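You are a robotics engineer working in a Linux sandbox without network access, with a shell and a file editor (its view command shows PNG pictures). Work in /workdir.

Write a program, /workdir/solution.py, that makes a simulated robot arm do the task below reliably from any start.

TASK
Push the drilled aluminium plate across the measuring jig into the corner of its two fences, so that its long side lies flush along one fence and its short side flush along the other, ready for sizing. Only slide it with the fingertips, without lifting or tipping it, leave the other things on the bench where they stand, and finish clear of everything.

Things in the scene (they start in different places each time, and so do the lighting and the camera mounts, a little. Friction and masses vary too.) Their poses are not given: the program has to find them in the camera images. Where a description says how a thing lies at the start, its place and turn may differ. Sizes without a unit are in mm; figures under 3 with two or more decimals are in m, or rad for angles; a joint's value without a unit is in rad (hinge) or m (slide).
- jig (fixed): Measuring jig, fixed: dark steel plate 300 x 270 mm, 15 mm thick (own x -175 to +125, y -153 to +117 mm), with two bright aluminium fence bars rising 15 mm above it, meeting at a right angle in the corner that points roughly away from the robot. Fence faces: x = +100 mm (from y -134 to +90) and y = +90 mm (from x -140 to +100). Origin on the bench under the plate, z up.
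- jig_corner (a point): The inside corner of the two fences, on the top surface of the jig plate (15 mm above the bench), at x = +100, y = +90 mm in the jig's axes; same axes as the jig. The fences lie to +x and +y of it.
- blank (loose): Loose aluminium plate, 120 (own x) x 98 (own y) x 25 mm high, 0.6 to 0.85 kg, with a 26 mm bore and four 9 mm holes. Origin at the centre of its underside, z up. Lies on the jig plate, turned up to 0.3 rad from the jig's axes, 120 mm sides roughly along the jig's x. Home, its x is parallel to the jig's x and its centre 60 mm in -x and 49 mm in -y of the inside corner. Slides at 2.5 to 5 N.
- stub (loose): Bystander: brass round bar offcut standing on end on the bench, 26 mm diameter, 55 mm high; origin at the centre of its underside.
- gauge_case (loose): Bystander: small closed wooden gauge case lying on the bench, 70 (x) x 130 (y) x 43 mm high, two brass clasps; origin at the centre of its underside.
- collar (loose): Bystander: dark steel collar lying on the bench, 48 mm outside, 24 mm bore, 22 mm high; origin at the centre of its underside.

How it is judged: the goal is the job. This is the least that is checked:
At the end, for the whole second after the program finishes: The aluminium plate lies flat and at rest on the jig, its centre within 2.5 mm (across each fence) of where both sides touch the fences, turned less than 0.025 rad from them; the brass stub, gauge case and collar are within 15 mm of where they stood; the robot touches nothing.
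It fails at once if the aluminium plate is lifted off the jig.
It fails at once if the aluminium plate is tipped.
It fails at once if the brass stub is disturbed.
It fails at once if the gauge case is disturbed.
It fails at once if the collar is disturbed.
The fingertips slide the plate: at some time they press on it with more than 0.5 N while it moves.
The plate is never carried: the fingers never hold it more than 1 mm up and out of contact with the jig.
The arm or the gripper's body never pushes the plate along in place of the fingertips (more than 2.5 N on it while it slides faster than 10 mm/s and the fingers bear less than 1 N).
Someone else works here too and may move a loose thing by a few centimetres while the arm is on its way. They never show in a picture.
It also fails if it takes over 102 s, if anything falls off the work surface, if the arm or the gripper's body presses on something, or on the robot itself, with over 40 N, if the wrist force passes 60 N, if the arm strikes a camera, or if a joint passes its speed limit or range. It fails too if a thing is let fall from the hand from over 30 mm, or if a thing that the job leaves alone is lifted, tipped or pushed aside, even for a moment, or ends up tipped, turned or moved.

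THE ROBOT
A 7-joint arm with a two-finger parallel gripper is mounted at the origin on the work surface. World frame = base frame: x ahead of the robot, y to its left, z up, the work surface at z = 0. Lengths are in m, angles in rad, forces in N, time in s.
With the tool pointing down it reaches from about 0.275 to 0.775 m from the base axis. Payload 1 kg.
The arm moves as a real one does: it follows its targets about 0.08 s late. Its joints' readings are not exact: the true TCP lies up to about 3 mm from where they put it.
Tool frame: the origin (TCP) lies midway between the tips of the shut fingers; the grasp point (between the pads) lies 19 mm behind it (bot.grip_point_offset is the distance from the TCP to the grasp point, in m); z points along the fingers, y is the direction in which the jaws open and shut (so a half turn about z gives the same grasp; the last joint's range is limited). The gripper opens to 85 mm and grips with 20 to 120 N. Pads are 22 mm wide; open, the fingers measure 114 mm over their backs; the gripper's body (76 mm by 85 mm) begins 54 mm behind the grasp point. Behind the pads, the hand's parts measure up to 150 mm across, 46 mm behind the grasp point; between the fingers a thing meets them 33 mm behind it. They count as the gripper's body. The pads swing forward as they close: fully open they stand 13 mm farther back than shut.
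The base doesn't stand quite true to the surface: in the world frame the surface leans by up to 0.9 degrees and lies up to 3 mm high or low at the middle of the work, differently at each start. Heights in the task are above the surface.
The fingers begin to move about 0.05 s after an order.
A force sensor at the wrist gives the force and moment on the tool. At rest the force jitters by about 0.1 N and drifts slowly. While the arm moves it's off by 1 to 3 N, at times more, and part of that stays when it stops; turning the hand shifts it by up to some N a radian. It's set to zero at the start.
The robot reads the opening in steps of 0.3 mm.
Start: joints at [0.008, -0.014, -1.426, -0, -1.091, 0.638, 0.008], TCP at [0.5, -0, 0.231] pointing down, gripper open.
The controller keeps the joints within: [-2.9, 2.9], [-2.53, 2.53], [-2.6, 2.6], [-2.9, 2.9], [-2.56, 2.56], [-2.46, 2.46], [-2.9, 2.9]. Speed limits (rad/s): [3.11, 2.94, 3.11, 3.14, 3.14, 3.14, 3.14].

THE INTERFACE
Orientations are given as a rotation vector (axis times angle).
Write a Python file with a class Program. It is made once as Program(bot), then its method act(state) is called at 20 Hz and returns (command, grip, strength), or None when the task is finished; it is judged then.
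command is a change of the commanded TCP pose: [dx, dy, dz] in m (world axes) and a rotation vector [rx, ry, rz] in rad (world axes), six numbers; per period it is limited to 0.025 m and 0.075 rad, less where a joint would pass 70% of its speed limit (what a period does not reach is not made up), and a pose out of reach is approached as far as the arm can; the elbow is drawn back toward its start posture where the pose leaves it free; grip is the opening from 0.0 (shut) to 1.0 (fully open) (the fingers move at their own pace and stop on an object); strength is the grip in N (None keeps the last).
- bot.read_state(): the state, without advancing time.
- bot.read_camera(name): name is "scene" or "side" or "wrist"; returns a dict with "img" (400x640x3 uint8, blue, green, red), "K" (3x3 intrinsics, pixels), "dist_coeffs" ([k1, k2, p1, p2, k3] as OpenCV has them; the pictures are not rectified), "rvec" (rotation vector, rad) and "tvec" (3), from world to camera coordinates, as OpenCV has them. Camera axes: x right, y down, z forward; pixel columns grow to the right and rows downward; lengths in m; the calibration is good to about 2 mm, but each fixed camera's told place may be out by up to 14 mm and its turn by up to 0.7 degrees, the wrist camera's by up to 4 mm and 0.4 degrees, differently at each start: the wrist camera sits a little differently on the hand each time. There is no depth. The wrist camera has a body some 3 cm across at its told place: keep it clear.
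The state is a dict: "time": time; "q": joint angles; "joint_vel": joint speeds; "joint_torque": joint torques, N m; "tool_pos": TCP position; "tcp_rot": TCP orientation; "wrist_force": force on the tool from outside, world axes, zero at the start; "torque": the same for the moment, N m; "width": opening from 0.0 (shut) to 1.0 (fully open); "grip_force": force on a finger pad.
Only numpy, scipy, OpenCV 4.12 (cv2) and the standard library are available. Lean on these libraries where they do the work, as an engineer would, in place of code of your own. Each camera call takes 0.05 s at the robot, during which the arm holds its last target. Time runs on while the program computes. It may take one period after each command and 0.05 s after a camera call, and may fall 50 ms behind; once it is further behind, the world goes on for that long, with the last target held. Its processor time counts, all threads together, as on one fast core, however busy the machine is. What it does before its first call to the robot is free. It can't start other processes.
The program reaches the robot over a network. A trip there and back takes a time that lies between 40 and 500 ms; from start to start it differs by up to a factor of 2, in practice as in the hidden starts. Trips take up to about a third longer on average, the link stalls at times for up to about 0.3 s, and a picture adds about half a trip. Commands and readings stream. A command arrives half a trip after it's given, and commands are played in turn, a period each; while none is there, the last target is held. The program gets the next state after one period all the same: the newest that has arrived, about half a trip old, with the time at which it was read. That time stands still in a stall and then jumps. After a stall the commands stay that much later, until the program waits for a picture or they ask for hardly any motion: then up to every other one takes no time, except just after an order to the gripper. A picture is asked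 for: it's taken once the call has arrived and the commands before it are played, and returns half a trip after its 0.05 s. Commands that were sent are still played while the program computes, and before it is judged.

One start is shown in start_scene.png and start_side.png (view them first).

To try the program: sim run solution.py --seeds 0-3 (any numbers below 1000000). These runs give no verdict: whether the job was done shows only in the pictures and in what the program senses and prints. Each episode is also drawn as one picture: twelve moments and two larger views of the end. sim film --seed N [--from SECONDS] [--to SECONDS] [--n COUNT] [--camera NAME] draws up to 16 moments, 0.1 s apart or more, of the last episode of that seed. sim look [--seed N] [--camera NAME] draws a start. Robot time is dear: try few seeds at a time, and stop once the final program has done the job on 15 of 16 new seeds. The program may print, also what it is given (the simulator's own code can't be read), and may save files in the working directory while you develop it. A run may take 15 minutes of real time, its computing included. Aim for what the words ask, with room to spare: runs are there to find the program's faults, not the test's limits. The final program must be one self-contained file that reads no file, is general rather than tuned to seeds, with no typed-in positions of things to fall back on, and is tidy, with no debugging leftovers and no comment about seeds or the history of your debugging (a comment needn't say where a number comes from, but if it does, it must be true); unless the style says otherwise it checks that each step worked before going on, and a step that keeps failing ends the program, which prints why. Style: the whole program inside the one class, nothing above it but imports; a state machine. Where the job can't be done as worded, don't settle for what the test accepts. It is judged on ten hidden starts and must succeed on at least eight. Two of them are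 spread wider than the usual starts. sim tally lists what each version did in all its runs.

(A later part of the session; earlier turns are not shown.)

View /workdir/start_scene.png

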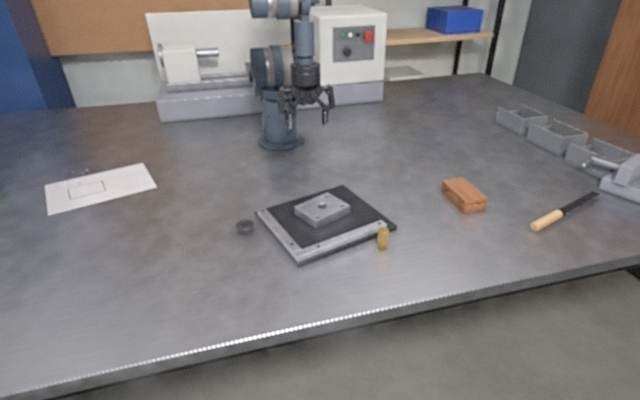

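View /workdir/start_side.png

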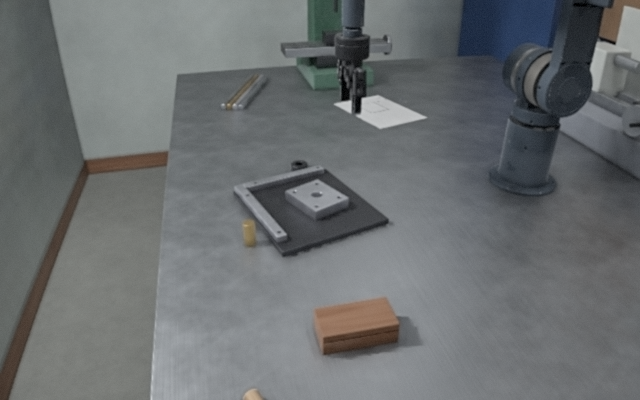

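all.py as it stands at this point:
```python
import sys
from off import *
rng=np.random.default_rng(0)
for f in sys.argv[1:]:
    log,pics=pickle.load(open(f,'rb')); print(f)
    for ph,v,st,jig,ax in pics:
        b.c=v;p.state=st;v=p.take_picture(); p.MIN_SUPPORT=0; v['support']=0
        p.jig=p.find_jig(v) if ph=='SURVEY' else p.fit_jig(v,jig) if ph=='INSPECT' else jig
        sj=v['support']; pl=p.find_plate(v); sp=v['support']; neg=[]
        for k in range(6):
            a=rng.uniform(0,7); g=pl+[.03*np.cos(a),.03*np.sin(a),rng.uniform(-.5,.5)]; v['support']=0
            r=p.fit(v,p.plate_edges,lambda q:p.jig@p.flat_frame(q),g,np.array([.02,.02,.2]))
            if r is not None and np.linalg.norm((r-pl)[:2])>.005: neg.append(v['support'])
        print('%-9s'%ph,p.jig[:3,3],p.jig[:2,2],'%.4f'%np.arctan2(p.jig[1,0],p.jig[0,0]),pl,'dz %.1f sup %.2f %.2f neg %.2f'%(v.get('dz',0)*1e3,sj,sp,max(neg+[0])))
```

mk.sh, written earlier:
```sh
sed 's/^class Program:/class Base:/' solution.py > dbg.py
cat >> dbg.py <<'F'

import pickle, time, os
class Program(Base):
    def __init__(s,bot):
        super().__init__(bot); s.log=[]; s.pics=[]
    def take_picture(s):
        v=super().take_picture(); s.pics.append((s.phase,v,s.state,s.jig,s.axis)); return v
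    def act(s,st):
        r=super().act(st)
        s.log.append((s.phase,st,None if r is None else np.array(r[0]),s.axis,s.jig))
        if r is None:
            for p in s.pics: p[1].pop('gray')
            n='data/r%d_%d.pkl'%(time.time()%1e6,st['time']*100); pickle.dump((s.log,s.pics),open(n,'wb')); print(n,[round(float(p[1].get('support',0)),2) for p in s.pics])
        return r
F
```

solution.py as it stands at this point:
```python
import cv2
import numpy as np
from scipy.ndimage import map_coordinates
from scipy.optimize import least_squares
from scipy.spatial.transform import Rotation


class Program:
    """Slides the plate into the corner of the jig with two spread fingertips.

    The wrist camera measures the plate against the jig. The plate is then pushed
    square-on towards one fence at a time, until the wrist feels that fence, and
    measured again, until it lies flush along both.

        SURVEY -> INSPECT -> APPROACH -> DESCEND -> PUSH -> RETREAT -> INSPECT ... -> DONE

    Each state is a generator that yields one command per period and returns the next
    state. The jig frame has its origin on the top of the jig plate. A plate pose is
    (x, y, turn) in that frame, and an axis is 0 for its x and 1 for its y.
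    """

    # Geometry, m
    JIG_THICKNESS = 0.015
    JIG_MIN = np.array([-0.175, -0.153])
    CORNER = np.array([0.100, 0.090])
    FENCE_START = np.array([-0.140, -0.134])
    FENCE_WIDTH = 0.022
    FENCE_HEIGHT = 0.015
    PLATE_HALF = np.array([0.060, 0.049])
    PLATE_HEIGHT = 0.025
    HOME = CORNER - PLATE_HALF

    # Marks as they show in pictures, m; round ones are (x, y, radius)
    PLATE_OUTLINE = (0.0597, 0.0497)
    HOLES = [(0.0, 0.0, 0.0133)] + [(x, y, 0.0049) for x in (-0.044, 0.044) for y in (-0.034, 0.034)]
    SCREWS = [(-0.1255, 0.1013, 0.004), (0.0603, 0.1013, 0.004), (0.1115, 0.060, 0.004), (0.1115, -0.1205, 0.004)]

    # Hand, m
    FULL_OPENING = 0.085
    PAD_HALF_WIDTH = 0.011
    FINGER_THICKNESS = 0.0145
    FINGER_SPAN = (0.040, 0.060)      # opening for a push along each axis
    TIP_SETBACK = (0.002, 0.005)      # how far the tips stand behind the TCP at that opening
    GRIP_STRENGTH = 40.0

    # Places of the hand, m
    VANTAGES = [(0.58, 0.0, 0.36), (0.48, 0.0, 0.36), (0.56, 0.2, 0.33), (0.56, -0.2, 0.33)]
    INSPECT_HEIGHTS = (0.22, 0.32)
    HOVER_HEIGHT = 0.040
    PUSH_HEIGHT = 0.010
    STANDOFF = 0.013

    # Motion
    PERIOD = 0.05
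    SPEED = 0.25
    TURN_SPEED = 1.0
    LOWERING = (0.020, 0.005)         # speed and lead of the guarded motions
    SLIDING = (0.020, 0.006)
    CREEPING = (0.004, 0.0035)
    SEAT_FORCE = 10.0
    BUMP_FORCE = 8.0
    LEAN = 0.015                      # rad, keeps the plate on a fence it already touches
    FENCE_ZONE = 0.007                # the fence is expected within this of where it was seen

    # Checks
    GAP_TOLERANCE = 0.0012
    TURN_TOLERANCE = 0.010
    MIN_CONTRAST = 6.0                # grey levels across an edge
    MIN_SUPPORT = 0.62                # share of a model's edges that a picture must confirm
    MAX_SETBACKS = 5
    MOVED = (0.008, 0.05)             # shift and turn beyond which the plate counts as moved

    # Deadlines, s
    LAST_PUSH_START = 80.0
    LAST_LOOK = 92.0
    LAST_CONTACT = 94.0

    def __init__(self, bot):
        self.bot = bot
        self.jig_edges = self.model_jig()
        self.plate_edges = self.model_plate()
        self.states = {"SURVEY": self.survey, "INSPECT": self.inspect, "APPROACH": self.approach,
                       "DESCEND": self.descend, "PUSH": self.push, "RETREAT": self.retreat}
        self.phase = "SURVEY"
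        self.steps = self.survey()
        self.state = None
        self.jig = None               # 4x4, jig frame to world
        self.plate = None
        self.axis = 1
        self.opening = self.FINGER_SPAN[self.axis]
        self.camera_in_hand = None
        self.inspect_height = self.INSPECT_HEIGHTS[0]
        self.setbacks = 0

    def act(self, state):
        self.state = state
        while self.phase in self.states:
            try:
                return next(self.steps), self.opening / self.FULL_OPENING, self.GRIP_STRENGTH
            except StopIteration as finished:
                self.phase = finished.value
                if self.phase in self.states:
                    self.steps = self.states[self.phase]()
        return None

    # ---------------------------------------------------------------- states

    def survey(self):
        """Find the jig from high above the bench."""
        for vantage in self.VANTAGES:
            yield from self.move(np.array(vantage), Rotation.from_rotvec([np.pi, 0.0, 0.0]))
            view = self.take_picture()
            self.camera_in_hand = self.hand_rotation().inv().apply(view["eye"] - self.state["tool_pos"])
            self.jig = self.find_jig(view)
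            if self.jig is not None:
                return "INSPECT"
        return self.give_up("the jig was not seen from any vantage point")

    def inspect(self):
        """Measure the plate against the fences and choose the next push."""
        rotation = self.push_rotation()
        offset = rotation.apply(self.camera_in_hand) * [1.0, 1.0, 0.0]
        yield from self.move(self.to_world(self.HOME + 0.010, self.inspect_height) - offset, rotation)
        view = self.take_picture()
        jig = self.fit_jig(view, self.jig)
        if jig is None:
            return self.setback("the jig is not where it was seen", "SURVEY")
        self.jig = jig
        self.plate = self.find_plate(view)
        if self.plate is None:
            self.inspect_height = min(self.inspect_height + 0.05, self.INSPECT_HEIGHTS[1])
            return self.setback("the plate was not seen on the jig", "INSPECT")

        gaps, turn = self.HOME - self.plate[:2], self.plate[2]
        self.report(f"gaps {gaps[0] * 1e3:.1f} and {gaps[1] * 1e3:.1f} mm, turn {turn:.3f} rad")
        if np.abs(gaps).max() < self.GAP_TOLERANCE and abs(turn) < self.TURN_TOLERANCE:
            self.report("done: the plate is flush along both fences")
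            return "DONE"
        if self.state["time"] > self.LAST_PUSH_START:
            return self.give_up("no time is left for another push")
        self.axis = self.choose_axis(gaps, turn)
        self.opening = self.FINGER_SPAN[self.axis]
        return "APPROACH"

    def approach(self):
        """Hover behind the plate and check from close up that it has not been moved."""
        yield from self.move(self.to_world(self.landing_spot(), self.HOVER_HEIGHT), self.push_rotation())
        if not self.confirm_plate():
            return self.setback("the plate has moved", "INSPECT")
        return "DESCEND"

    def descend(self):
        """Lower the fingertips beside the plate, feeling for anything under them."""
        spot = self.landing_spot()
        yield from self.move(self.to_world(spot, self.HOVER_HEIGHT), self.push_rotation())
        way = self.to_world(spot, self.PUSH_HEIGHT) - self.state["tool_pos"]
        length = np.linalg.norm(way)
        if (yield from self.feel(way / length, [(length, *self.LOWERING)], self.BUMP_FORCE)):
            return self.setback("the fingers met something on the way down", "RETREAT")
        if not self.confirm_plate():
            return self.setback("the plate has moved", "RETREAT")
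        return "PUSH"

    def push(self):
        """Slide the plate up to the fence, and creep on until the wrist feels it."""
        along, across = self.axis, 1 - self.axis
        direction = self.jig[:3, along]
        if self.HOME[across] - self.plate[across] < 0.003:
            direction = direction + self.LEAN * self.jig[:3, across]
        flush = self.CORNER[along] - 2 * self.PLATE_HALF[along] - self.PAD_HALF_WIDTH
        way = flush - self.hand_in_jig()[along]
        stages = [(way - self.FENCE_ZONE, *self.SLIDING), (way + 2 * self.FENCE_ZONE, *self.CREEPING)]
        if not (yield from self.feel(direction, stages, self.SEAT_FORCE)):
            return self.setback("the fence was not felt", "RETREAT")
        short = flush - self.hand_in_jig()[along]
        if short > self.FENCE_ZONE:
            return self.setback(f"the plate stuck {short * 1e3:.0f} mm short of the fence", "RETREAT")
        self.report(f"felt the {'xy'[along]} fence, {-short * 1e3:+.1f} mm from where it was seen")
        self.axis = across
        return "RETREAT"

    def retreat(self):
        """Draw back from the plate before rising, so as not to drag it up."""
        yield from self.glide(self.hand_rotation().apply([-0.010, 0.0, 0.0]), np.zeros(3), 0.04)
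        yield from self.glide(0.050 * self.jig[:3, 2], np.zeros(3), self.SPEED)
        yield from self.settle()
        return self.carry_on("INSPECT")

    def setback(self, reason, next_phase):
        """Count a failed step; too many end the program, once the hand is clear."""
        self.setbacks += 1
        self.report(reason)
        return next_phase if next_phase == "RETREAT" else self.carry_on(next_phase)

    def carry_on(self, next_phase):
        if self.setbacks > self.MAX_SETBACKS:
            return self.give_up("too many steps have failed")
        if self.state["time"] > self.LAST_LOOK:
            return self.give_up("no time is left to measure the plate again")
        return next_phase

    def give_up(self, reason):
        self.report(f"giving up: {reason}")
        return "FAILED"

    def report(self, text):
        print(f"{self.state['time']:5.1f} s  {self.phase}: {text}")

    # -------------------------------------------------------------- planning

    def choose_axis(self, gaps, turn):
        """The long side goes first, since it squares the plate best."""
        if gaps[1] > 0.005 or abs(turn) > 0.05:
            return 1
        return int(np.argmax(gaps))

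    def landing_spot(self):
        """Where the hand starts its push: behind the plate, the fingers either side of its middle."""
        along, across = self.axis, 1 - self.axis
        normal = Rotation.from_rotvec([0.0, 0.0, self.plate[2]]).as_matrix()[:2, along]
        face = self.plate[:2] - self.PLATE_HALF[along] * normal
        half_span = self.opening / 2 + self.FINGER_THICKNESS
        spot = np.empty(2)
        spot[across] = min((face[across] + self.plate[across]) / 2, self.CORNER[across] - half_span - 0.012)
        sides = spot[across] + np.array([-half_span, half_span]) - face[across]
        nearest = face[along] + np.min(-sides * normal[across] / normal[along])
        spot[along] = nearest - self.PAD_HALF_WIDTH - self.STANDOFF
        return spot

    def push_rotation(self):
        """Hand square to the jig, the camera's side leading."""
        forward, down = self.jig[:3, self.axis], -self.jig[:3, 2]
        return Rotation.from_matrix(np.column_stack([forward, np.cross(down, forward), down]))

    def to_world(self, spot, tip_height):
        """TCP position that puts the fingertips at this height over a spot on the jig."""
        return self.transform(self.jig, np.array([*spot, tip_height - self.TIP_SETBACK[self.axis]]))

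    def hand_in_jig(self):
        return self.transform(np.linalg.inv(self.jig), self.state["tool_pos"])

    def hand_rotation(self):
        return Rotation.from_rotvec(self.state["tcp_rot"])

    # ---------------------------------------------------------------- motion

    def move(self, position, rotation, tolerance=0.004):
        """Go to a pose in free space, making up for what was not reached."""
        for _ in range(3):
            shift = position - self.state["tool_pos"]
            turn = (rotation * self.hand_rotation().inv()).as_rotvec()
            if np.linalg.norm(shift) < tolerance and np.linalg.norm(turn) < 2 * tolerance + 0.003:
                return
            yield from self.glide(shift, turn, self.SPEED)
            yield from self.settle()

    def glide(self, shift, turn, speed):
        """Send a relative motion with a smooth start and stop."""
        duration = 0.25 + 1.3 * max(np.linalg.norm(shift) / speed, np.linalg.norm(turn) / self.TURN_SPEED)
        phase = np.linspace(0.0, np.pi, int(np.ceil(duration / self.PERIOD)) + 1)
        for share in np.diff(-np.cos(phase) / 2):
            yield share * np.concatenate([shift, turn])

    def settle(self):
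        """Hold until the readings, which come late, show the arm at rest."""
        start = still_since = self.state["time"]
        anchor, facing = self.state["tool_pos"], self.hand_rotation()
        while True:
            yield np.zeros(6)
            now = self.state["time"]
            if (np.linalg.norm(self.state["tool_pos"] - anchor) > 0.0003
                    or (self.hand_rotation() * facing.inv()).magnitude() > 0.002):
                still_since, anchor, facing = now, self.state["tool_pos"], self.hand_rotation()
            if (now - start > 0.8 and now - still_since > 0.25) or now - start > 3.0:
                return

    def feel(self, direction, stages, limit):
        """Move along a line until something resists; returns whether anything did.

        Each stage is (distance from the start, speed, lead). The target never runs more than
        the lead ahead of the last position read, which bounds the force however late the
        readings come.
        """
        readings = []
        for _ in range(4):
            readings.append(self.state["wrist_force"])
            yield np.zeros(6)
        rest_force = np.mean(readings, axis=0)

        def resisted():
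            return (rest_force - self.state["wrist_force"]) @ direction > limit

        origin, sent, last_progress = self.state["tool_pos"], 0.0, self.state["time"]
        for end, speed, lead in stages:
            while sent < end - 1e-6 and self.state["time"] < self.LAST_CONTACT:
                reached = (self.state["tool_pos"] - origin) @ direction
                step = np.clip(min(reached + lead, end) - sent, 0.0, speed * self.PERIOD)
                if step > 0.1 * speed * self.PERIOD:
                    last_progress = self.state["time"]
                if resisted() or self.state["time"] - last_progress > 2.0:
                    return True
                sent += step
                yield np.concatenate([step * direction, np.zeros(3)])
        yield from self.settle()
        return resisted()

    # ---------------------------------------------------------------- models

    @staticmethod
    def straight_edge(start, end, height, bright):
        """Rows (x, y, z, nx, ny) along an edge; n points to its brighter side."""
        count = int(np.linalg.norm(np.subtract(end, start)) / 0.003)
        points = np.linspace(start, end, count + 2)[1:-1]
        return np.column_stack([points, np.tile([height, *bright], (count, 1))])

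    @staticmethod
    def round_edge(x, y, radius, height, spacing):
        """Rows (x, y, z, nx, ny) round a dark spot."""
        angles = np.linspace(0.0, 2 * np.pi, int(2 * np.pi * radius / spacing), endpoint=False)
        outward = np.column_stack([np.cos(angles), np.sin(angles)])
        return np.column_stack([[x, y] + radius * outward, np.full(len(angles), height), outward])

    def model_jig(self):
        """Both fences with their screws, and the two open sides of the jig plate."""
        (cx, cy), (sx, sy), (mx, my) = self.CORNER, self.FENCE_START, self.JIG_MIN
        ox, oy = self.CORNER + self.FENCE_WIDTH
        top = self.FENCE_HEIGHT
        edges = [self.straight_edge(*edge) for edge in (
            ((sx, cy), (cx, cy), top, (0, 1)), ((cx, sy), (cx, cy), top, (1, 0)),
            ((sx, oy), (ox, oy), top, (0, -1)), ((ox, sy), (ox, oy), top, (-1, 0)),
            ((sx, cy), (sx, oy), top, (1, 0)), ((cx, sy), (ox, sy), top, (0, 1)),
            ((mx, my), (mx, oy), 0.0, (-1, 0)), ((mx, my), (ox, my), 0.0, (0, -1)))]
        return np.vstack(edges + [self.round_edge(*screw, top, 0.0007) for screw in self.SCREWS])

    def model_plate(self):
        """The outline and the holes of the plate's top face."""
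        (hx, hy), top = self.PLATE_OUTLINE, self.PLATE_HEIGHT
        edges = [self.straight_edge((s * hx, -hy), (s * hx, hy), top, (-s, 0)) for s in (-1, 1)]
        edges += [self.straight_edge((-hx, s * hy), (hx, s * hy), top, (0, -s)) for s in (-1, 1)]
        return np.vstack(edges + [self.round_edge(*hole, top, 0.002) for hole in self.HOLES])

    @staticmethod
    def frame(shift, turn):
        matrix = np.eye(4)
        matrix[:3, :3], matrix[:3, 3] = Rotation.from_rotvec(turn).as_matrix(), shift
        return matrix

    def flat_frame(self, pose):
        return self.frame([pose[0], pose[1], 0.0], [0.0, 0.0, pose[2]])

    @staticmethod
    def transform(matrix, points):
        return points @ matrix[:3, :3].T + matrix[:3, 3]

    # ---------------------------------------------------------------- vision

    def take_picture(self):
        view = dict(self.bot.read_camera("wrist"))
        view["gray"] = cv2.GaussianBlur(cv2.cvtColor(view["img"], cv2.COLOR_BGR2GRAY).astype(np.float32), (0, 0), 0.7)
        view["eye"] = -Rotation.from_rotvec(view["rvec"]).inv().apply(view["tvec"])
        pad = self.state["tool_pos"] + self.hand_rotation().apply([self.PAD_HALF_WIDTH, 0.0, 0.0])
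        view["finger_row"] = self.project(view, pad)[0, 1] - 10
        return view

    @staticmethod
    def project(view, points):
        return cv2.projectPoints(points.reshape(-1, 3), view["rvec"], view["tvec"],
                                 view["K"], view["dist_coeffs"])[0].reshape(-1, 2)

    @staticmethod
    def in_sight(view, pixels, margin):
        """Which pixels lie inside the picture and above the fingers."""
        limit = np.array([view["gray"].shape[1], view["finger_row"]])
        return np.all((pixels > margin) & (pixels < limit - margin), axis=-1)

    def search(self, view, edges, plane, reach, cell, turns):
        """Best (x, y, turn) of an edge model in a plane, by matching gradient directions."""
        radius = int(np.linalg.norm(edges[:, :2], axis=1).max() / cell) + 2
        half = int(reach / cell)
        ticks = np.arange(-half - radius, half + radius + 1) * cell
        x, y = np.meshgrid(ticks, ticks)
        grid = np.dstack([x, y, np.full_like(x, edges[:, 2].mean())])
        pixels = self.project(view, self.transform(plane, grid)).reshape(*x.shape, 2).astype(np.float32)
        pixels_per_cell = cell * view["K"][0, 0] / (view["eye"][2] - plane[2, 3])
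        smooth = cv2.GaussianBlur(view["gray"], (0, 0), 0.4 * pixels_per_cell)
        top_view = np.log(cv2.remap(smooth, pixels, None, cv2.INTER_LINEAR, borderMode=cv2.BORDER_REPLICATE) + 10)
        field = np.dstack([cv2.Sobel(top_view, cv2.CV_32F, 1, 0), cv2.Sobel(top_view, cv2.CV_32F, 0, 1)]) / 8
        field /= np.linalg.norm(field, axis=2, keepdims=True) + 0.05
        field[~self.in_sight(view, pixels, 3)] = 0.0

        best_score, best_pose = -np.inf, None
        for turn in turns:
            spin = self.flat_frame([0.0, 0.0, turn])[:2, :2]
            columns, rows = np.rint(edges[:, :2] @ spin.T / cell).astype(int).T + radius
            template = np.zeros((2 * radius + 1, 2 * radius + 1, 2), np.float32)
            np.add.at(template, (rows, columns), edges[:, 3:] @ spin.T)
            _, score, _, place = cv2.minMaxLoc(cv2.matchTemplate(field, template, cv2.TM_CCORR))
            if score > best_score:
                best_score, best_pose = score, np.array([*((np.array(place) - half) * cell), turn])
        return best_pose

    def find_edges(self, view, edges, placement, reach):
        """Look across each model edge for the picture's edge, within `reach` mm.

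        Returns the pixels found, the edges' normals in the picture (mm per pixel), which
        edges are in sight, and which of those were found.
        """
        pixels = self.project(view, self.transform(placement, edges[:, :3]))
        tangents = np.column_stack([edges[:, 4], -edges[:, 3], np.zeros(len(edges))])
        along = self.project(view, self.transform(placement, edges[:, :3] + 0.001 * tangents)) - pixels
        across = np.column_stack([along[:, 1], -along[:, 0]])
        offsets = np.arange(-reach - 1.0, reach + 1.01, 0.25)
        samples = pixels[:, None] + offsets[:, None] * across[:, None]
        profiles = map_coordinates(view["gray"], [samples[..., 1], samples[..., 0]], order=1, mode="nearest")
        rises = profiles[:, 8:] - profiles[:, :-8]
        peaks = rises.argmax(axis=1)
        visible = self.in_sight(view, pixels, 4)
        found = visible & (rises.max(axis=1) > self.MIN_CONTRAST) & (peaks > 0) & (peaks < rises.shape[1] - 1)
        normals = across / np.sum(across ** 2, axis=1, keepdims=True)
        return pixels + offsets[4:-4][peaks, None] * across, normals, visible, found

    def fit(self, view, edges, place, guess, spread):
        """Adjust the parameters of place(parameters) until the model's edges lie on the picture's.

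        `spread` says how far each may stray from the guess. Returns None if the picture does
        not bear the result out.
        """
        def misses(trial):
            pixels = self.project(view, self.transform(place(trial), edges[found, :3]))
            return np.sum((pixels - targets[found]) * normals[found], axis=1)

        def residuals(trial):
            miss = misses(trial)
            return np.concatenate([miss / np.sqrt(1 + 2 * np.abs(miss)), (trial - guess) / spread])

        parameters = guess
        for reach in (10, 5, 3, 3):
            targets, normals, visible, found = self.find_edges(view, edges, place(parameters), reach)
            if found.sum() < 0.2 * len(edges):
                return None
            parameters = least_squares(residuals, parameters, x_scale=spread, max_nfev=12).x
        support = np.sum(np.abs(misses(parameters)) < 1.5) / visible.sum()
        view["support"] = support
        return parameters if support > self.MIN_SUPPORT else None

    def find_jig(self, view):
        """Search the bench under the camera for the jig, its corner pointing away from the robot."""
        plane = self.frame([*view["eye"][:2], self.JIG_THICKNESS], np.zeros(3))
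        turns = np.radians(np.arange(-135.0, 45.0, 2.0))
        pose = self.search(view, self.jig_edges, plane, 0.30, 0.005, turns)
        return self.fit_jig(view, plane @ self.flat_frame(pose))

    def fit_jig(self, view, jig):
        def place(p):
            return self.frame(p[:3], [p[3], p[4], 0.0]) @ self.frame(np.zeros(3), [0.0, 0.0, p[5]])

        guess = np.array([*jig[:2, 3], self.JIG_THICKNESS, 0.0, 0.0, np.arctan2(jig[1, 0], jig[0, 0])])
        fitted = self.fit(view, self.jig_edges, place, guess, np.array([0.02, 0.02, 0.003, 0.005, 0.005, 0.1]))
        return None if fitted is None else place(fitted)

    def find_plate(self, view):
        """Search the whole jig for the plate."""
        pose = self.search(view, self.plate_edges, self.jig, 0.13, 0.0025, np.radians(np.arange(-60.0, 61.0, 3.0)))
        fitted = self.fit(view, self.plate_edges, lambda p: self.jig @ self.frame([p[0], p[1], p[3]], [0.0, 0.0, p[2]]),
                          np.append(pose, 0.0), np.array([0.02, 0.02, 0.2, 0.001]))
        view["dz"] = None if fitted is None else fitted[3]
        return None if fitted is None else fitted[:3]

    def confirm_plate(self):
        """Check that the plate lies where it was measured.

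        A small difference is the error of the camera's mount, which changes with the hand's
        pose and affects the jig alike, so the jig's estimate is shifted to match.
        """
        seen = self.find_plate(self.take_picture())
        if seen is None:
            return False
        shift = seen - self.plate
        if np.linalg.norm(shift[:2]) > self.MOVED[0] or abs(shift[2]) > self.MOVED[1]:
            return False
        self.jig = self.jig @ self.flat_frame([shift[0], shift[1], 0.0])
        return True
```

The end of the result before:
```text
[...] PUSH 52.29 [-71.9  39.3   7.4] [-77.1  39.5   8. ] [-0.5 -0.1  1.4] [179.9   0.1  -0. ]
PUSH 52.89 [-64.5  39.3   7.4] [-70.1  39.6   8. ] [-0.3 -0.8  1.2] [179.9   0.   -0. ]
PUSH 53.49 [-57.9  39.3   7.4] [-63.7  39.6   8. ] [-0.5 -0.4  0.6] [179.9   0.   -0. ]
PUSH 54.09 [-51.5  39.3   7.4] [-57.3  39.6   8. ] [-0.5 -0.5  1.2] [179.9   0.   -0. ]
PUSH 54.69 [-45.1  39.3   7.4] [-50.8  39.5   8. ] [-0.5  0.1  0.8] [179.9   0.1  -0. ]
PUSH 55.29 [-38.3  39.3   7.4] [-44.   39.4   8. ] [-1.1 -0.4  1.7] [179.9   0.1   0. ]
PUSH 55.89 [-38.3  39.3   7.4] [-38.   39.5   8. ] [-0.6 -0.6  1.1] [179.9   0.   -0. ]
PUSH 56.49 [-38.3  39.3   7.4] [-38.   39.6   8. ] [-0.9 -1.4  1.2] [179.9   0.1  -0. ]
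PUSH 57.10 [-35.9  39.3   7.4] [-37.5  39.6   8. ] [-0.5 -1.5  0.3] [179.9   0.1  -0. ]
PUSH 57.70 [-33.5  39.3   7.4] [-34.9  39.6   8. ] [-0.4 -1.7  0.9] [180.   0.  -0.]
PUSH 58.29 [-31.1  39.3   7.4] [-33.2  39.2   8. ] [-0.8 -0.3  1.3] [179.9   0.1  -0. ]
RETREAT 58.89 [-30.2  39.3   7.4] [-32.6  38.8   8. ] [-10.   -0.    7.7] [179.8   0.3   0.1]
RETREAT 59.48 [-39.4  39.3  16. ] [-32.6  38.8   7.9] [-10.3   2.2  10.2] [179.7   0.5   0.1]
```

```bash
cd /workdir; python3 - <<'E'
s=open('solution.py').read()
def rep(a,b):
    global s
    assert s.count(a)==1,a
    s=s.replace(a,b)
rep("    MIN_SUPPORT = 0.62                # share of a model's edges that a picture must confirm\n","    JIG_SUPPORT = 0.60                # share of a model's edges that a picture must confirm\n    PLATE_SUPPORT = 0.72\n")
rep("place, guess, spread):","place, guess, spread, min_support):")
rep("self.MIN_SUPPORT","min_support")
rep("""        fitted = self.fit(view, self.jig_edges, place, guess, np.array([0.02, 0.02, 0.003, 0.005, 0.005, 0.1]))
""","""        spread = np.array([0.02, 0.02, 0.003, 0.005, 0.005, 0.1])
        fitted = self.fit(view, self.jig_edges, place, guess, spread, self.JIG_SUPPORT)
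""")
a=s.index("    def find_plate(");b=s.index("    def confirm_plate(")
s=s[:a]+'''    def find_plate(self, view):
        """Search the whole jig for the plate; its height is left free to absorb errors of scale."""
        def place(p):
            return self.jig @ self.frame([p[0], p[1], p[3]], [0.0, 0.0, p[2]])

        pose = self.search(view, self.plate_edges, self.jig, 0.13, 0.0025, np.radians(np.arange(-60.0, 61.0, 3.0)))
        spread = np.array([0.02, 0.02, 0.2, 0.001])
        fitted = self.fit(view, self.plate_edges, place, np.append(pose, 0.0), spread, self.PLATE_SUPPORT)
        return None if fitted is None else fitted[:3]

'''+s[b:]
open('solution.py','w').write(s)
E
mv data/r* old; sh mk.sh; sim run dbg.py --seeds 5-10
```

```text
seed 5: ran (51.95 s, 0.96 s of it while the program computed)
  peaks (forces smoothed over 0.04 s; joint_speed as a share of its limit): {'wrist_N': 18.14, 'joint_speed': 0.35}
  printed:
      6.4 s  INSPECT: gaps 91.5 and 71.6 mm, turn -0.273 rad
     21.7 s  PUSH: felt the y fence, -2.4 mm from where it was seen
     27.4 s  INSPECT: gaps 107.0 and 0.2 mm, turn 0.000 rad
     43.9 s  PUSH: felt the x fence, -2.9 mm from where it was seen
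     50.0 s  INSPECT: gaps 0.1 and 0.1 mm, turn -0.002 rad
     50.0 s  INSPECT: done: the plate is flush along both fences
    data/r219468_5002.pkl [0.98, 1.0, 0.98, 0.97, 0.99, 0.98, 0.97, 1.0]
seed 6: ran (48.75 s, 0.93 s of it while the program computed)
  peaks (forces smoothed over 0.04 s; joint_speed as a share of its limit): {'wrist_N': 17.29, 'joint_speed': 0.36}
  printed:
      6.8 s  INSPECT: gaps 40.2 and 59.2 mm, turn -0.101 rad
     21.7 s  PUSH: felt the y fence, +0.5 mm from where it was seen
     27.3 s  INSPECT: gaps 46.4 and 0.0 mm, turn -0.000 rad
     41.0 s  PUSH: felt the x fence, +0.4 mm from where it was seen
     46.7 s  INSPECT: gaps -0.1 and 0.0 mm, turn 0.001 rad
     46.7 s  INSPECT: done: the plate is flush along both fences
    data/r219466_4674.pkl [0.99, 1.0, 1.0, 1.0, 1.0, 0.99, 0.99, 1.0]
seed 7: ran (52.58 s, 0.97 s of it while the program computed)
  peaks (forces smoothed over 0.04 s; joint_speed as a share of its limit): {'wrist_N': 20.87, 'joint_speed': 0.35}
  printed:
      7.2 s  INSPECT: gaps 77.8 and 47.5 mm, turn 0.192 rad
     23.1 s  PUSH: felt the y fence, +0.2 mm from where it was seen
     28.5 s  INSPECT: gaps 68.4 and 0.0 mm, turn 0.001 rad
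     44.9 s  PUSH: felt the x fence, +1.1 mm from where it was seen
     50.5 s  INSPECT: gaps -0.1 and 0.4 mm, turn -0.003 rad
     50.5 s  INSPECT: done: the plate is flush along both fences
    data/r219468_5051.pkl [0.98, 1.0, 1.0, 0.99, 1.0, 1.0, 1.0, 1.0]
seed 8: ran (51.18 s, 0.96 s of it while the program computed)
  peaks (forces smoothed over 0.04 s; joint_speed as a share of its limit): {'wrist_N': 17.58, 'joint_speed': 0.36}
  printed:
      7.7 s  INSPECT: gaps 47.1 and 71.6 mm, turn -0.078 rad
     23.6 s  PUSH: felt the y fence, +0.8 mm from where it was seen
     29.2 s  INSPECT: gaps 50.8 and 0.0 mm, turn -0.001 rad
     43.8 s  PUSH: felt the x fence, +1.1 mm from where it was seen
     49.1 s  INSPECT: gaps 0.2 and 0.2 mm, turn -0.002 rad
     49.1 s  INSPECT: done: the plate is flush along both fences
    data/r219468_4911.pkl [0.98, 1.0, 1.0, 0.99, 1.0, 0.99, 0.98, 1.0]
seed 9: ran (53.13 s, 0.96 s of it while the program computed)
  peaks (forces smoothed over 0.04 s; joint_speed as a share of its limit): {'wrist_N': 17.34, 'joint_speed': 0.36}
  printed:
      7.1 s  INSPECT: gaps 55.5 and 45.1 mm, turn 0.250 rad
     24.0 s  PUSH: felt the y fence, +0.3 mm from where it was seen
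     29.7 s  INSPECT: gaps 42.3 and -0.4 mm, turn -0.001 rad
     45.1 s  PUSH: felt the x fence, +0.4 mm from where it was seen
     50.9 s  INSPECT: gaps 0.3 and -0.1 mm, turn -0.001 rad
     50.9 s  INSPECT: done: the plate is flush along both fences
    data/r219496_5092.pkl [0.96, 1.0, 0.99, 0.98, 1.0, 0.96, 0.93, 1.0]
seed 10: ran (53.43 s, 0.92 s of it while the program computed)
  peaks (forces smoothed over 0.04 s; joint_speed as a share of its limit): {'wrist_N': 18.14, 'joint_speed': 0.36}
  printed:
      6.8 s  INSPECT: gaps 66.2 and 84.2 mm, turn 0.206 rad
     24.5 s  PUSH: felt the y fence, +3.1 mm from where it was seen
     29.9 s  INSPECT: gaps 56.4 and -0.0 mm, turn -0.002 rad
     44.6 s  PUSH: felt the x fence, +2.6 mm from where it was seen
     51.5 s  INSPECT: gaps -0.2 and 0.0 mm, turn -0.000 rad
     51.5 s  INSPECT: done: the plate is flush along both fences
    data/r219497_5145.pkl [1.0, 1.0, 0.99, 0.95, 1.0, 0.99, 0.98, 1.0]
seed 5 drawn, picture: /workdir/pics/film_15_5.png
seed 6 drawn, picture: /workdir/pics/film_15_6.png
seed 7 drawn, picture: /workdir/pics/film_15_7.png
seed 8 drawn, picture: /workdir/pics/film_15_8.png
seed 9 drawn, picture: /workdir/pics/film_15_9.png
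seed 10 drawn, picture: /workdir/pics/film_15_10.png
6 run
```

```bash
cd /workdir; python3 all.py data/r*.pkl 2>&1 | tail -3; sed 's/^class Program:/class Base:/' solution.py > base.txt
cat base.txt - > f1.py <<'E'

class Program(Base):
    n=0; c=0
    def approach(s):
        s.n+=1
        if s.n==1: s.plate=s.plate+[-.02,.025,0]
        if s.n==2: s.plate=s.plate+[0,.035,0]
        return (yield from super().approach())
    def confirm_plate(s):
        return True if s.n==2 else super().confirm_plate()
E
cat base.txt - > f2.py <<'E'

class Program(Base):
    n=0
    def approach(s):
        s.n+=1
        return (yield from super().approach())
    def landing_spot(s):
        return super().landing_spot()+([-.04,0] if s.n==1 else [0,0])
    def confirm_plate(s):
        return True if s.n==1 else super().confirm_plate()
E
sim run f1.py --seeds 6; sim run f2.py --seeds 8
```

```text
  File "/workdir/all.py", line 12, in <module>
    r=p.fit(v,p.plate_edges,lambda q:p.jig@p.flat_frame(q),g,np.array([.02,.02,.2]))
TypeError: Program.fit() missing 1 required positional argument: 'min_support'
seed 6: stopped at 18.33 s: the force at the wrist passed 60 N (18.33 s, 0.61 s of it while the program computed)
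  peaks (forces smoothed over 0.04 s; joint_speed as a share of its limit): {'wrist_N': 60.1, 'joint_speed': 0.34}
  printed:
      6.8 s  INSPECT: gaps 40.2 and 59.2 mm, turn -0.101 rad
      9.7 s  APPROACH: the plate has moved
     13.0 s  INSPECT: gaps 40.2 and 59.1 mm, turn -0.099 rad
     17.8 s  DESCEND: the fingers met something on the way down
seed 6 drawn, picture: /workdir/pics/film_16_6.png
1 run
seed 8: ran (52.19 s, 0.82 s of it while the program computed)
  peaks (forces smoothed over 0.04 s; joint_speed as a share of its limit): {'wrist_N': 17.44, 'joint_speed': 0.36}
  printed:
      7.7 s  INSPECT: gaps 47.1 and 71.6 mm, turn -0.078 rad
     24.2 s  PUSH: felt the y fence, +2.5 mm from where it was seen
     29.7 s  INSPECT: gaps 50.9 and -0.1 mm, turn -0.000 rad
     44.5 s  PUSH: felt the x fence, +1.2 mm from where it was seen
     50.1 s  INSPECT: gaps 0.2 and 0.1 mm, turn -0.003 rad
     50.1 s  INSPECT: done: the plate is flush along both fences
seed 8 drawn, picture: /workdir/pics/film_17_8.png
1 run
```

```bash
cd /workdir; python3 - <<'E'
s=open('solution.py').read()
def rep(a,b):
    global s
    assert s.count(a)==1,a
    s=s.replace(a,b)
rep('''    SLIDING = (0.020, 0.006)
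''','''    PROBING = (0.004, 0.002)
    SLIDING = (0.018, 0.005)
''')
rep("BUMP_FORCE = 8.0","BUMP_FORCE = 6.0")
rep('''    FENCE_ZONE =''','''    TOP_ZONE = 0.005                  # the plate's top is expected within this of where it was seen
    FENCE_ZONE =''')
rep("# the fence is expected within this of where it was seen","# likewise the fence")
rep('''        if (yield from self.feel(way / length, [(length, *self.LOWERING)], self.BUMP_FORCE)):
''','''        to_top = length - (self.PLATE_HEIGHT - self.PUSH_HEIGHT)
        stages = [(to_top - self.TOP_ZONE, *self.LOWERING), (to_top + self.TOP_ZONE + self.PROBING[1], *self.PROBING),
                  (length, *self.LOWERING)]
        if (yield from self.feel(way / length, stages, self.BUMP_FORCE)):
''')
rep('''        """Draw back from the plate before rising, so as not to drag it up."""
        yield from self.glide(self.hand_rotation().apply([-0.010, 0.0, 0.0]), np.zeros(3), 0.04)
''','''        """Draw back the way the fingers came before rising, so as not to drag the plate."""
        yield from self.glide(-0.010 * self.heading, np.zeros(3), 0.04)
''')
rep('''        readings = []
''','''        self.heading = direction
        readings = []
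''')
rep("        self.camera_in_hand = None\n","        self.heading = None           # direction of the last guarded motion\n        self.camera_in_hand = None\n")
open('solution.py','w').write(s)
E
sed 's/^class Program:/class Base:/' solution.py > base.txt
for f in f1 f2; do sed -n '/^class Program(Base)/,$p' $f.py > t.txt; cat base.txt t.txt > $f.py; done; sed -i 's/\[-.04,0\]/[-.056,0]/' f2.py
cat base.txt - > f3.py <<'E'

class Program(Base):
    n=0
    def push(s):
        s.n+=1; j=s.jig
        if s.n==2: s.jig=j@s.flat_frame([.025,0,0])
        r=yield from super().push()
        s.jig=j
        return r
E
sim run f1.py --seeds 6 & sim run f2.py --seeds 8 & sim run f3.py --seeds 7; wait
```

```text
seed 7: ran (56.96 s, 0.97 s of it while the program computed)
  peaks (forces smoothed over 0.04 s; joint_speed as a share of its limit): {'wrist_N': 24.41, 'joint_speed': 0.33}
  printed:
      7.2 s  INSPECT: gaps 77.8 and 47.5 mm, turn 0.192 rad
     25.6 s  PUSH: felt the y fence, +0.2 mm from where it was seen
     31.0 s  INSPECT: gaps 68.9 and 0.1 mm, turn 0.001 rad
     50.1 s  PUSH: the plate stuck 24 mm short of the fence
     54.9 s  INSPECT: gaps -0.7 and 0.2 mm, turn -0.000 rad
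     54.9 s  INSPECT: done: the plate is flush along both fences
seed 7 drawn, picture: /workdir/pics/film_18_7.png
1 run
seed 6: ran (70.9 s, 1.21 s of it while the program computed)
  peaks (forces smoothed over 0.04 s; joint_speed as a share of its limit): {'wrist_N': 18.54, 'joint_speed': 0.36}
  printed:
      6.8 s  INSPECT: gaps 40.2 and 59.2 mm, turn -0.101 rad
      9.7 s  APPROACH: the plate has moved
     13.0 s  INSPECT: gaps 40.2 and 59.1 mm, turn -0.099 rad
     19.0 s  DESCEND: the fingers met something on the way down
     22.9 s  INSPECT: gaps 40.3 and 59.1 mm, turn -0.101 rad
     41.1 s  PUSH: felt the y fence, +0.5 mm from where it was seen
     46.6 s  INSPECT: gaps 46.1 and 0.0 mm, turn -0.000 rad
     63.5 s  PUSH: felt the x fence, +0.4 mm from where it was seen
     68.9 s  INSPECT: gaps 0.0 and -0.1 mm, turn -0.001 rad
     68.9 s  INSPECT: done: the plate is flush along both fences
seed 6 drawn, picture: /workdir/pics/film_19_6.png
1 run
seed 8: ran (79.88 s, 1.07 s of it while the program computed)
  peaks (forces smoothed over 0.04 s; joint_speed as a share of its limit): {'wrist_N': 20.35, 'joint_speed': 0.38}
  printed:
      7.7 s  INSPECT: gaps 47.1 and 71.6 mm, turn -0.078 rad
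     25.1 s  PUSH: felt the y fence, -4.4 mm from where it was seen
     30.6 s  INSPECT: gaps 30.7 and 21.2 mm, turn -0.466 rad
     48.6 s  PUSH: felt the y fence, +1.6 mm from where it was seen
     54.4 s  INSPECT: gaps 56.1 and -0.2 mm, turn -0.000 rad
     72.4 s  PUSH: felt the x fence, +1.1 mm from where it was seen
     77.8 s  INSPECT: gaps 0.3 and 0.2 mm, turn -0.001 rad
     77.8 s  INSPECT: done: the plate is flush along both fences
seed 8 drawn, picture: /workdir/pics/film_20_8.png
1 run
```

```bash
cd /workdir; python3 - <<'E'
import pickle,glob
log,_=pickle.load(open(glob.glob('data/r*')[0],'rb')); print({round(s['width']*85,1) for ph,s,*_ in log if ph=='DESCEND'})
s=open('solution.py').read()
def rep(a,b):
    global s
    assert s.count(a)==1,a
    s=s.replace(a,b)
rep('        view["support"] = support\n','')
rep('''        yield from self.move(self.to_world(self.landing_spot(), self.HOVER_HEIGHT), self.push_rotation())
''','''        if not (yield from self.hover()):
            return self.setback("the hand did not get behind the plate", "INSPECT")
''')
rep('''        spot = self.landing_spot()
        yield from self.move(self.to_world(spot, self.HOVER_HEIGHT), self.push_rotation())
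        way = self.to_world(spot, self.PUSH_HEIGHT)''','''        if not (yield from self.hover()):
            return self.setback("the hand did not get over its landing spot", "INSPECT")
        way = self.to_world(self.landing_spot(), self.PUSH_HEIGHT)''')
a=s.index("    def move(");b=s.index("    def glide(")
s=s[:a]+'''    def hover(self):
        """Go over the landing spot; returns whether the hand is there with its fingers spread."""
        arrived = yield from self.move(self.to_world(self.landing_spot(), self.HOVER_HEIGHT), self.push_rotation())
        return arrived and abs(self.state["width"] * self.FULL_OPENING - self.opening) < 0.005

    def move(self, position, rotation):
        """Go to a pose in free space, making up for what was not reached; returns whether it was."""
        for tries_left in (3, 2, 1, 0):
            shift = position - self.state["tool_pos"]
            turn = (rotation * self.hand_rotation().inv()).as_rotvec()
            if np.linalg.norm(shift) < self.ARRIVED[0] and np.linalg.norm(turn) < self.ARRIVED[1]:
                return True
            if tries_left:
                yield from self.glide(shift, turn, self.SPEED)
                yield from self.settle()
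        return False

'''+s[b:]
rep("    MOVED = (","    ARRIVED = (0.004, 0.011)          # shift and turn within which the hand has reached a pose\n    MOVED = (")
open('solution.py','w').write(s)
E
sed -n 1,300p solution.py
```

```text
{40.1, 60.1}
import cv2
import numpy as np
from scipy.ndimage import map_coordinates
from scipy.optimize import least_squares
from scipy.spatial.transform import Rotation


class Program:
    """Slides the plate into the corner of the jig with two spread fingertips.

    The wrist camera measures the plate against the jig. The plate is then pushed
    square-on towards one fence at a time, until the wrist feels that fence, and
    measured again, until it lies flush along both.

        SURVEY -> INSPECT -> APPROACH -> DESCEND -> PUSH -> RETREAT -> INSPECT ... -> DONE

    Each state is a generator that yields one command per period and returns the next
    state. The jig frame has its origin on the top of the jig plate. A plate pose is
    (x, y, turn) in that frame, and an axis is 0 for its x and 1 for its y.
    """

    # Geometry, m
    JIG_THICKNESS = 0.015
    JIG_MIN = np.array([-0.175, -0.153])
    CORNER = np.array([0.100, 0.090])
    FENCE_START = np.array([-0.140, -0.134])
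    FENCE_WIDTH = 0.022
    FENCE_HEIGHT = 0.015
    PLATE_HALF = np.array([0.060, 0.049])
    PLATE_HEIGHT = 0.025
    HOME = CORNER - PLATE_HALF

    # Marks as they show in pictures, m; round ones are (x, y, radius)
    PLATE_OUTLINE = (0.0597, 0.0497)
    HOLES = [(0.0, 0.0, 0.0133)] + [(x, y, 0.0049) for x in (-0.044, 0.044) for y in (-0.034, 0.034)]
    SCREWS = [(-0.1255, 0.1013, 0.004), (0.0603, 0.1013, 0.004), (0.1115, 0.060, 0.004), (0.1115, -0.1205, 0.004)]

    # Hand, m
    FULL_OPENING = 0.085
    PAD_HALF_WIDTH = 0.011
    FINGER_THICKNESS = 0.0145
    FINGER_SPAN = (0.040, 0.060)      # opening for a push along each axis
    TIP_SETBACK = (0.002, 0.005)      # how far the tips stand behind the TCP at that opening
    GRIP_STRENGTH = 40.0

    # Places of the hand, m
    VANTAGES = [(0.58, 0.0, 0.36), (0.48, 0.0, 0.36), (0.56, 0.2, 0.33), (0.56, -0.2, 0.33)]
    INSPECT_HEIGHTS = (0.22, 0.32)
    HOVER_HEIGHT = 0.040
    PUSH_HEIGHT = 0.010
    STANDOFF = 0.013

    # Motion
    PERIOD = 0.05
    SPEED = 0.25
    TURN_SPEED = 1.0
    LOWERING = (0.020, 0.005)         # speed and lead of the guarded motions
    PROBING = (0.004, 0.002)
    SLIDING = (0.018, 0.005)
    CREEPING = (0.004, 0.0035)
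    SEAT_FORCE = 10.0
    BUMP_FORCE = 6.0
    LEAN = 0.015                      # rad, keeps the plate on a fence it already touches
    TOP_ZONE = 0.005                  # the plate's top is expected within this of where it was seen
    FENCE_ZONE = 0.007                # likewise the fence

    # Checks
    GAP_TOLERANCE = 0.0012
    TURN_TOLERANCE = 0.010
    MIN_CONTRAST = 6.0                # grey levels across an edge
    JIG_SUPPORT = 0.60                # share of a model's edges that a picture must confirm
    PLATE_SUPPORT = 0.72
    MAX_SETBACKS = 5
    ARRIVED = (0.004, 0.011)          # shift and turn within which the hand has reached a pose
    MOVED = (0.008, 0.05)             # shift and turn beyond which the plate counts as moved

    # Deadlines, s
    LAST_PUSH_START = 80.0
    LAST_LOOK = 92.0
    LAST_CONTACT = 94.0

    def __init__(self, bot):
        self.bot = bot
        self.jig_edges = self.model_jig()
        self.plate_edges = self.model_plate()
        self.states = {"SURVEY": self.survey, "INSPECT": self.inspect, "APPROACH": self.approach,
                       "DESCEND": self.descend, "PUSH": self.push, "RETREAT": self.retreat}
        self.phase = "SURVEY"
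        self.steps = self.survey()
        self.state = None
        self.jig = None               # 4x4, jig frame to world
        self.plate = None
        self.axis = 1
        self.opening = self.FINGER_SPAN[self.axis]
        self.heading = None           # direction of the last guarded motion
        self.camera_in_hand = None
        self.inspect_height = self.INSPECT_HEIGHTS[0]
        self.setbacks = 0

    def act(self, state):
        self.state = state
        while self.phase in self.states:
            try:
                return next(self.steps), self.opening / self.FULL_OPENING, self.GRIP_STRENGTH
            except StopIteration as finished:
                self.phase = finished.value
                if self.phase in self.states:
                    self.steps = self.states[self.phase]()
        return None

    # ---------------------------------------------------------------- states

    def survey(self):
        """Find the jig from high above the bench."""
        for vantage in self.VANTAGES:
            yield from self.move(np.array(vantage), Rotation.from_rotvec([np.pi, 0.0, 0.0]))
            view = self.take_picture()
            self.camera_in_hand = self.hand_rotation().inv().apply(view["eye"] - self.state["tool_pos"])
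            self.jig = self.find_jig(view)
            if self.jig is not None:
                return "INSPECT"
        return self.give_up("the jig was not seen from any vantage point")

    def inspect(self):
        """Measure the plate against the fences and choose the next push."""
        rotation = self.push_rotation()
        offset = rotation.apply(self.camera_in_hand) * [1.0, 1.0, 0.0]
        yield from self.move(self.to_world(self.HOME + 0.010, self.inspect_height) - offset, rotation)
        view = self.take_picture()
        jig = self.fit_jig(view, self.jig)
        if jig is None:
            return self.setback("the jig is not where it was seen", "SURVEY")
        self.jig = jig
        self.plate = self.find_plate(view)
        if self.plate is None:
            self.inspect_height = min(self.inspect_height + 0.05, self.INSPECT_HEIGHTS[1])
            return self.setback("the plate was not seen on the jig", "INSPECT")

        gaps, turn = self.HOME - self.plate[:2], self.plate[2]
        self.report(f"gaps {gaps[0] * 1e3:.1f} and {gaps[1] * 1e3:.1f} mm, turn {turn:.3f} rad")
        if np.abs(gaps).max() < self.GAP_TOLERANCE and abs(turn) < self.TURN_TOLERANCE:
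            self.report("done: the plate is flush along both fences")
            return "DONE"
        if self.state["time"] > self.LAST_PUSH_START:
            return self.give_up("no time is left for another push")
        self.axis = self.choose_axis(gaps, turn)
        self.opening = self.FINGER_SPAN[self.axis]
        return "APPROACH"

    def approach(self):
        """Hover behind the plate and check from close up that it has not been moved."""
        if not (yield from self.hover()):
            return self.setback("the hand did not get behind the plate", "INSPECT")
        if not self.confirm_plate():
            return self.setback("the plate has moved", "INSPECT")
        return "DESCEND"

    def descend(self):
        """Lower the fingertips beside the plate, feeling for anything under them."""
        if not (yield from self.hover()):
            return self.setback("the hand did not get over its landing spot", "INSPECT")
        way = self.to_world(self.landing_spot(), self.PUSH_HEIGHT) - self.state["tool_pos"]
        length = np.linalg.norm(way)
        to_top = length - (self.PLATE_HEIGHT - self.PUSH_HEIGHT)
        stages = [(to_top - self.TOP_ZONE, *self.LOWERING), (to_top + self.TOP_ZONE + self.PROBING[1], *self.PROBING),
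                  (length, *self.LOWERING)]
        if (yield from self.feel(way / length, stages, self.BUMP_FORCE)):
            return self.setback("the fingers met something on the way down", "RETREAT")
        if not self.confirm_plate():
            return self.setback("the plate has moved", "RETREAT")
        return "PUSH"

    def push(self):
        """Slide the plate up to the fence, and creep on until the wrist feels it."""
        along, across = self.axis, 1 - self.axis
        direction = self.jig[:3, along]
        if self.HOME[across] - self.plate[across] < 0.003:
            direction = direction + self.LEAN * self.jig[:3, across]
        flush = self.CORNER[along] - 2 * self.PLATE_HALF[along] - self.PAD_HALF_WIDTH
        way = flush - self.hand_in_jig()[along]
        stages = [(way - self.FENCE_ZONE, *self.SLIDING), (way + 2 * self.FENCE_ZONE, *self.CREEPING)]
        if not (yield from self.feel(direction, stages, self.SEAT_FORCE)):
            return self.setback("the fence was not felt", "RETREAT")
        short = flush - self.hand_in_jig()[along]
        if short > self.FENCE_ZONE:
            return self.setback(f"the plate stuck {short * 1e3:.0f} mm short of the fence", "RETREAT")
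        self.report(f"felt the {'xy'[along]} fence, {-short * 1e3:+.1f} mm from where it was seen")
        self.axis = across
        return "RETREAT"

    def retreat(self):
        """Draw back the way the fingers came before rising, so as not to drag the plate."""
        yield from self.glide(-0.010 * self.heading, np.zeros(3), 0.04)
        yield from self.glide(0.050 * self.jig[:3, 2], np.zeros(3), self.SPEED)
        yield from self.settle()
        return self.carry_on("INSPECT")

    def setback(self, reason, next_phase):
        """Count a failed step; too many end the program, once the hand is clear."""
        self.setbacks += 1
        self.report(reason)
        return next_phase if next_phase == "RETREAT" else self.carry_on(next_phase)

    def carry_on(self, next_phase):
        if self.setbacks > self.MAX_SETBACKS:
            return self.give_up("too many steps have failed")
        if self.state["time"] > self.LAST_LOOK:
            return self.give_up("no time is left to measure the plate again")
        return next_phase

    def give_up(self, reason):
        self.report(f"giving up: {reason}")
        return "FAILED"

    def report(self, text):
        print(f"{self.state['time']:5.1f} s  {self.phase}: {text}")

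    # -------------------------------------------------------------- planning

    def choose_axis(self, gaps, turn):
        """The long side goes first, since it squares the plate best."""
        if gaps[1] > 0.005 or abs(turn) > 0.05:
            return 1
        return int(np.argmax(gaps))

    def landing_spot(self):
        """Where the hand starts its push: behind the plate, the fingers either side of its middle."""
        along, across = self.axis, 1 - self.axis
        normal = Rotation.from_rotvec([0.0, 0.0, self.plate[2]]).as_matrix()[:2, along]
        face = self.plate[:2] - self.PLATE_HALF[along] * normal
        half_span = self.opening / 2 + self.FINGER_THICKNESS
        spot = np.empty(2)
        spot[across] = min((face[across] + self.plate[across]) / 2, self.CORNER[across] - half_span - 0.012)
        sides = spot[across] + np.array([-half_span, half_span]) - face[across]
        nearest = face[along] + np.min(-sides * normal[across] / normal[along])
        spot[along] = nearest - self.PAD_HALF_WIDTH - self.STANDOFF
        return spot

    def push_rotation(self):
        """Hand square to the jig, the camera's side leading."""
        forward, down = self.jig[:3, self.axis], -self.jig[:3, 2]
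        return Rotation.from_matrix(np.column_stack([forward, np.cross(down, forward), down]))

    def to_world(self, spot, tip_height):
        """TCP position that puts the fingertips at this height over a spot on the jig."""
        return self.transform(self.jig, np.array([*spot, tip_height - self.TIP_SETBACK[self.axis]]))

    def hand_in_jig(self):
        return self.transform(np.linalg.inv(self.jig), self.state["tool_pos"])

    def hand_rotation(self):
        return Rotation.from_rotvec(self.state["tcp_rot"])

    # ---------------------------------------------------------------- motion

    def hover(self):
        """Go over the landing spot; returns whether the hand is there with its fingers spread."""
        arrived = yield from self.move(self.to_world(self.landing_spot(), self.HOVER_HEIGHT), self.push_rotation())
        return arrived and abs(self.state["width"] * self.FULL_OPENING - self.opening) < 0.005

    def move(self, position, rotation):
        """Go to a pose in free space, making up for what was not reached; returns whether it was."""
        for tries_left in (3, 2, 1, 0):
            shift = position - self.state["tool_pos"]
            turn = (rotation * self.hand_rotation().inv()).as_rotvec()
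            if np.linalg.norm(shift) < self.ARRIVED[0] and np.linalg.norm(turn) < self.ARRIVED[1]:
                return True
            if tries_left:
                yield from self.glide(shift, turn, self.SPEED)
                yield from self.settle()
        return False

    def glide(self, shift, turn, speed):
        """Send a relative motion with a smooth start and stop."""
        duration = 0.25 + 1.3 * max(np.linalg.norm(shift) / speed, np.linalg.norm(turn) / self.TURN_SPEED)
        phase = np.linspace(0.0, np.pi, int(np.ceil(duration / self.PERIOD)) + 1)
        for share in np.diff(-np.cos(phase) / 2):
            yield share * np.concatenate([shift, turn])

    def settle(self):
        """Hold until the readings, which come late, show the arm at rest."""
        start = still_since = self.state["time"]
        anchor, facing = self.state["tool_pos"], self.hand_rotation()
        while True:
            yield np.zeros(6)
            now = self.state["time"]
            if (np.linalg.norm(self.state["tool_pos"] - anchor) > 0.0003
                    or (self.hand_rotation() * facing.inv()).magnitude() > 0.002):
                still_since, anchor, facing = now, self.state["tool_pos"], self.hand_rotation()
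            if (now - start > 0.8 and now - still_since > 0.25) or now - start > 3.0:
                return

    def feel(self, direction, stages, limit):
        """Move along a line until something resists; returns whether anything did.

        Each stage is (distance from the start, speed, lead). The target never runs more than
        the lead ahead of the last position read, which bounds the force however late the
        readings come.
        """
        self.heading = direction
```

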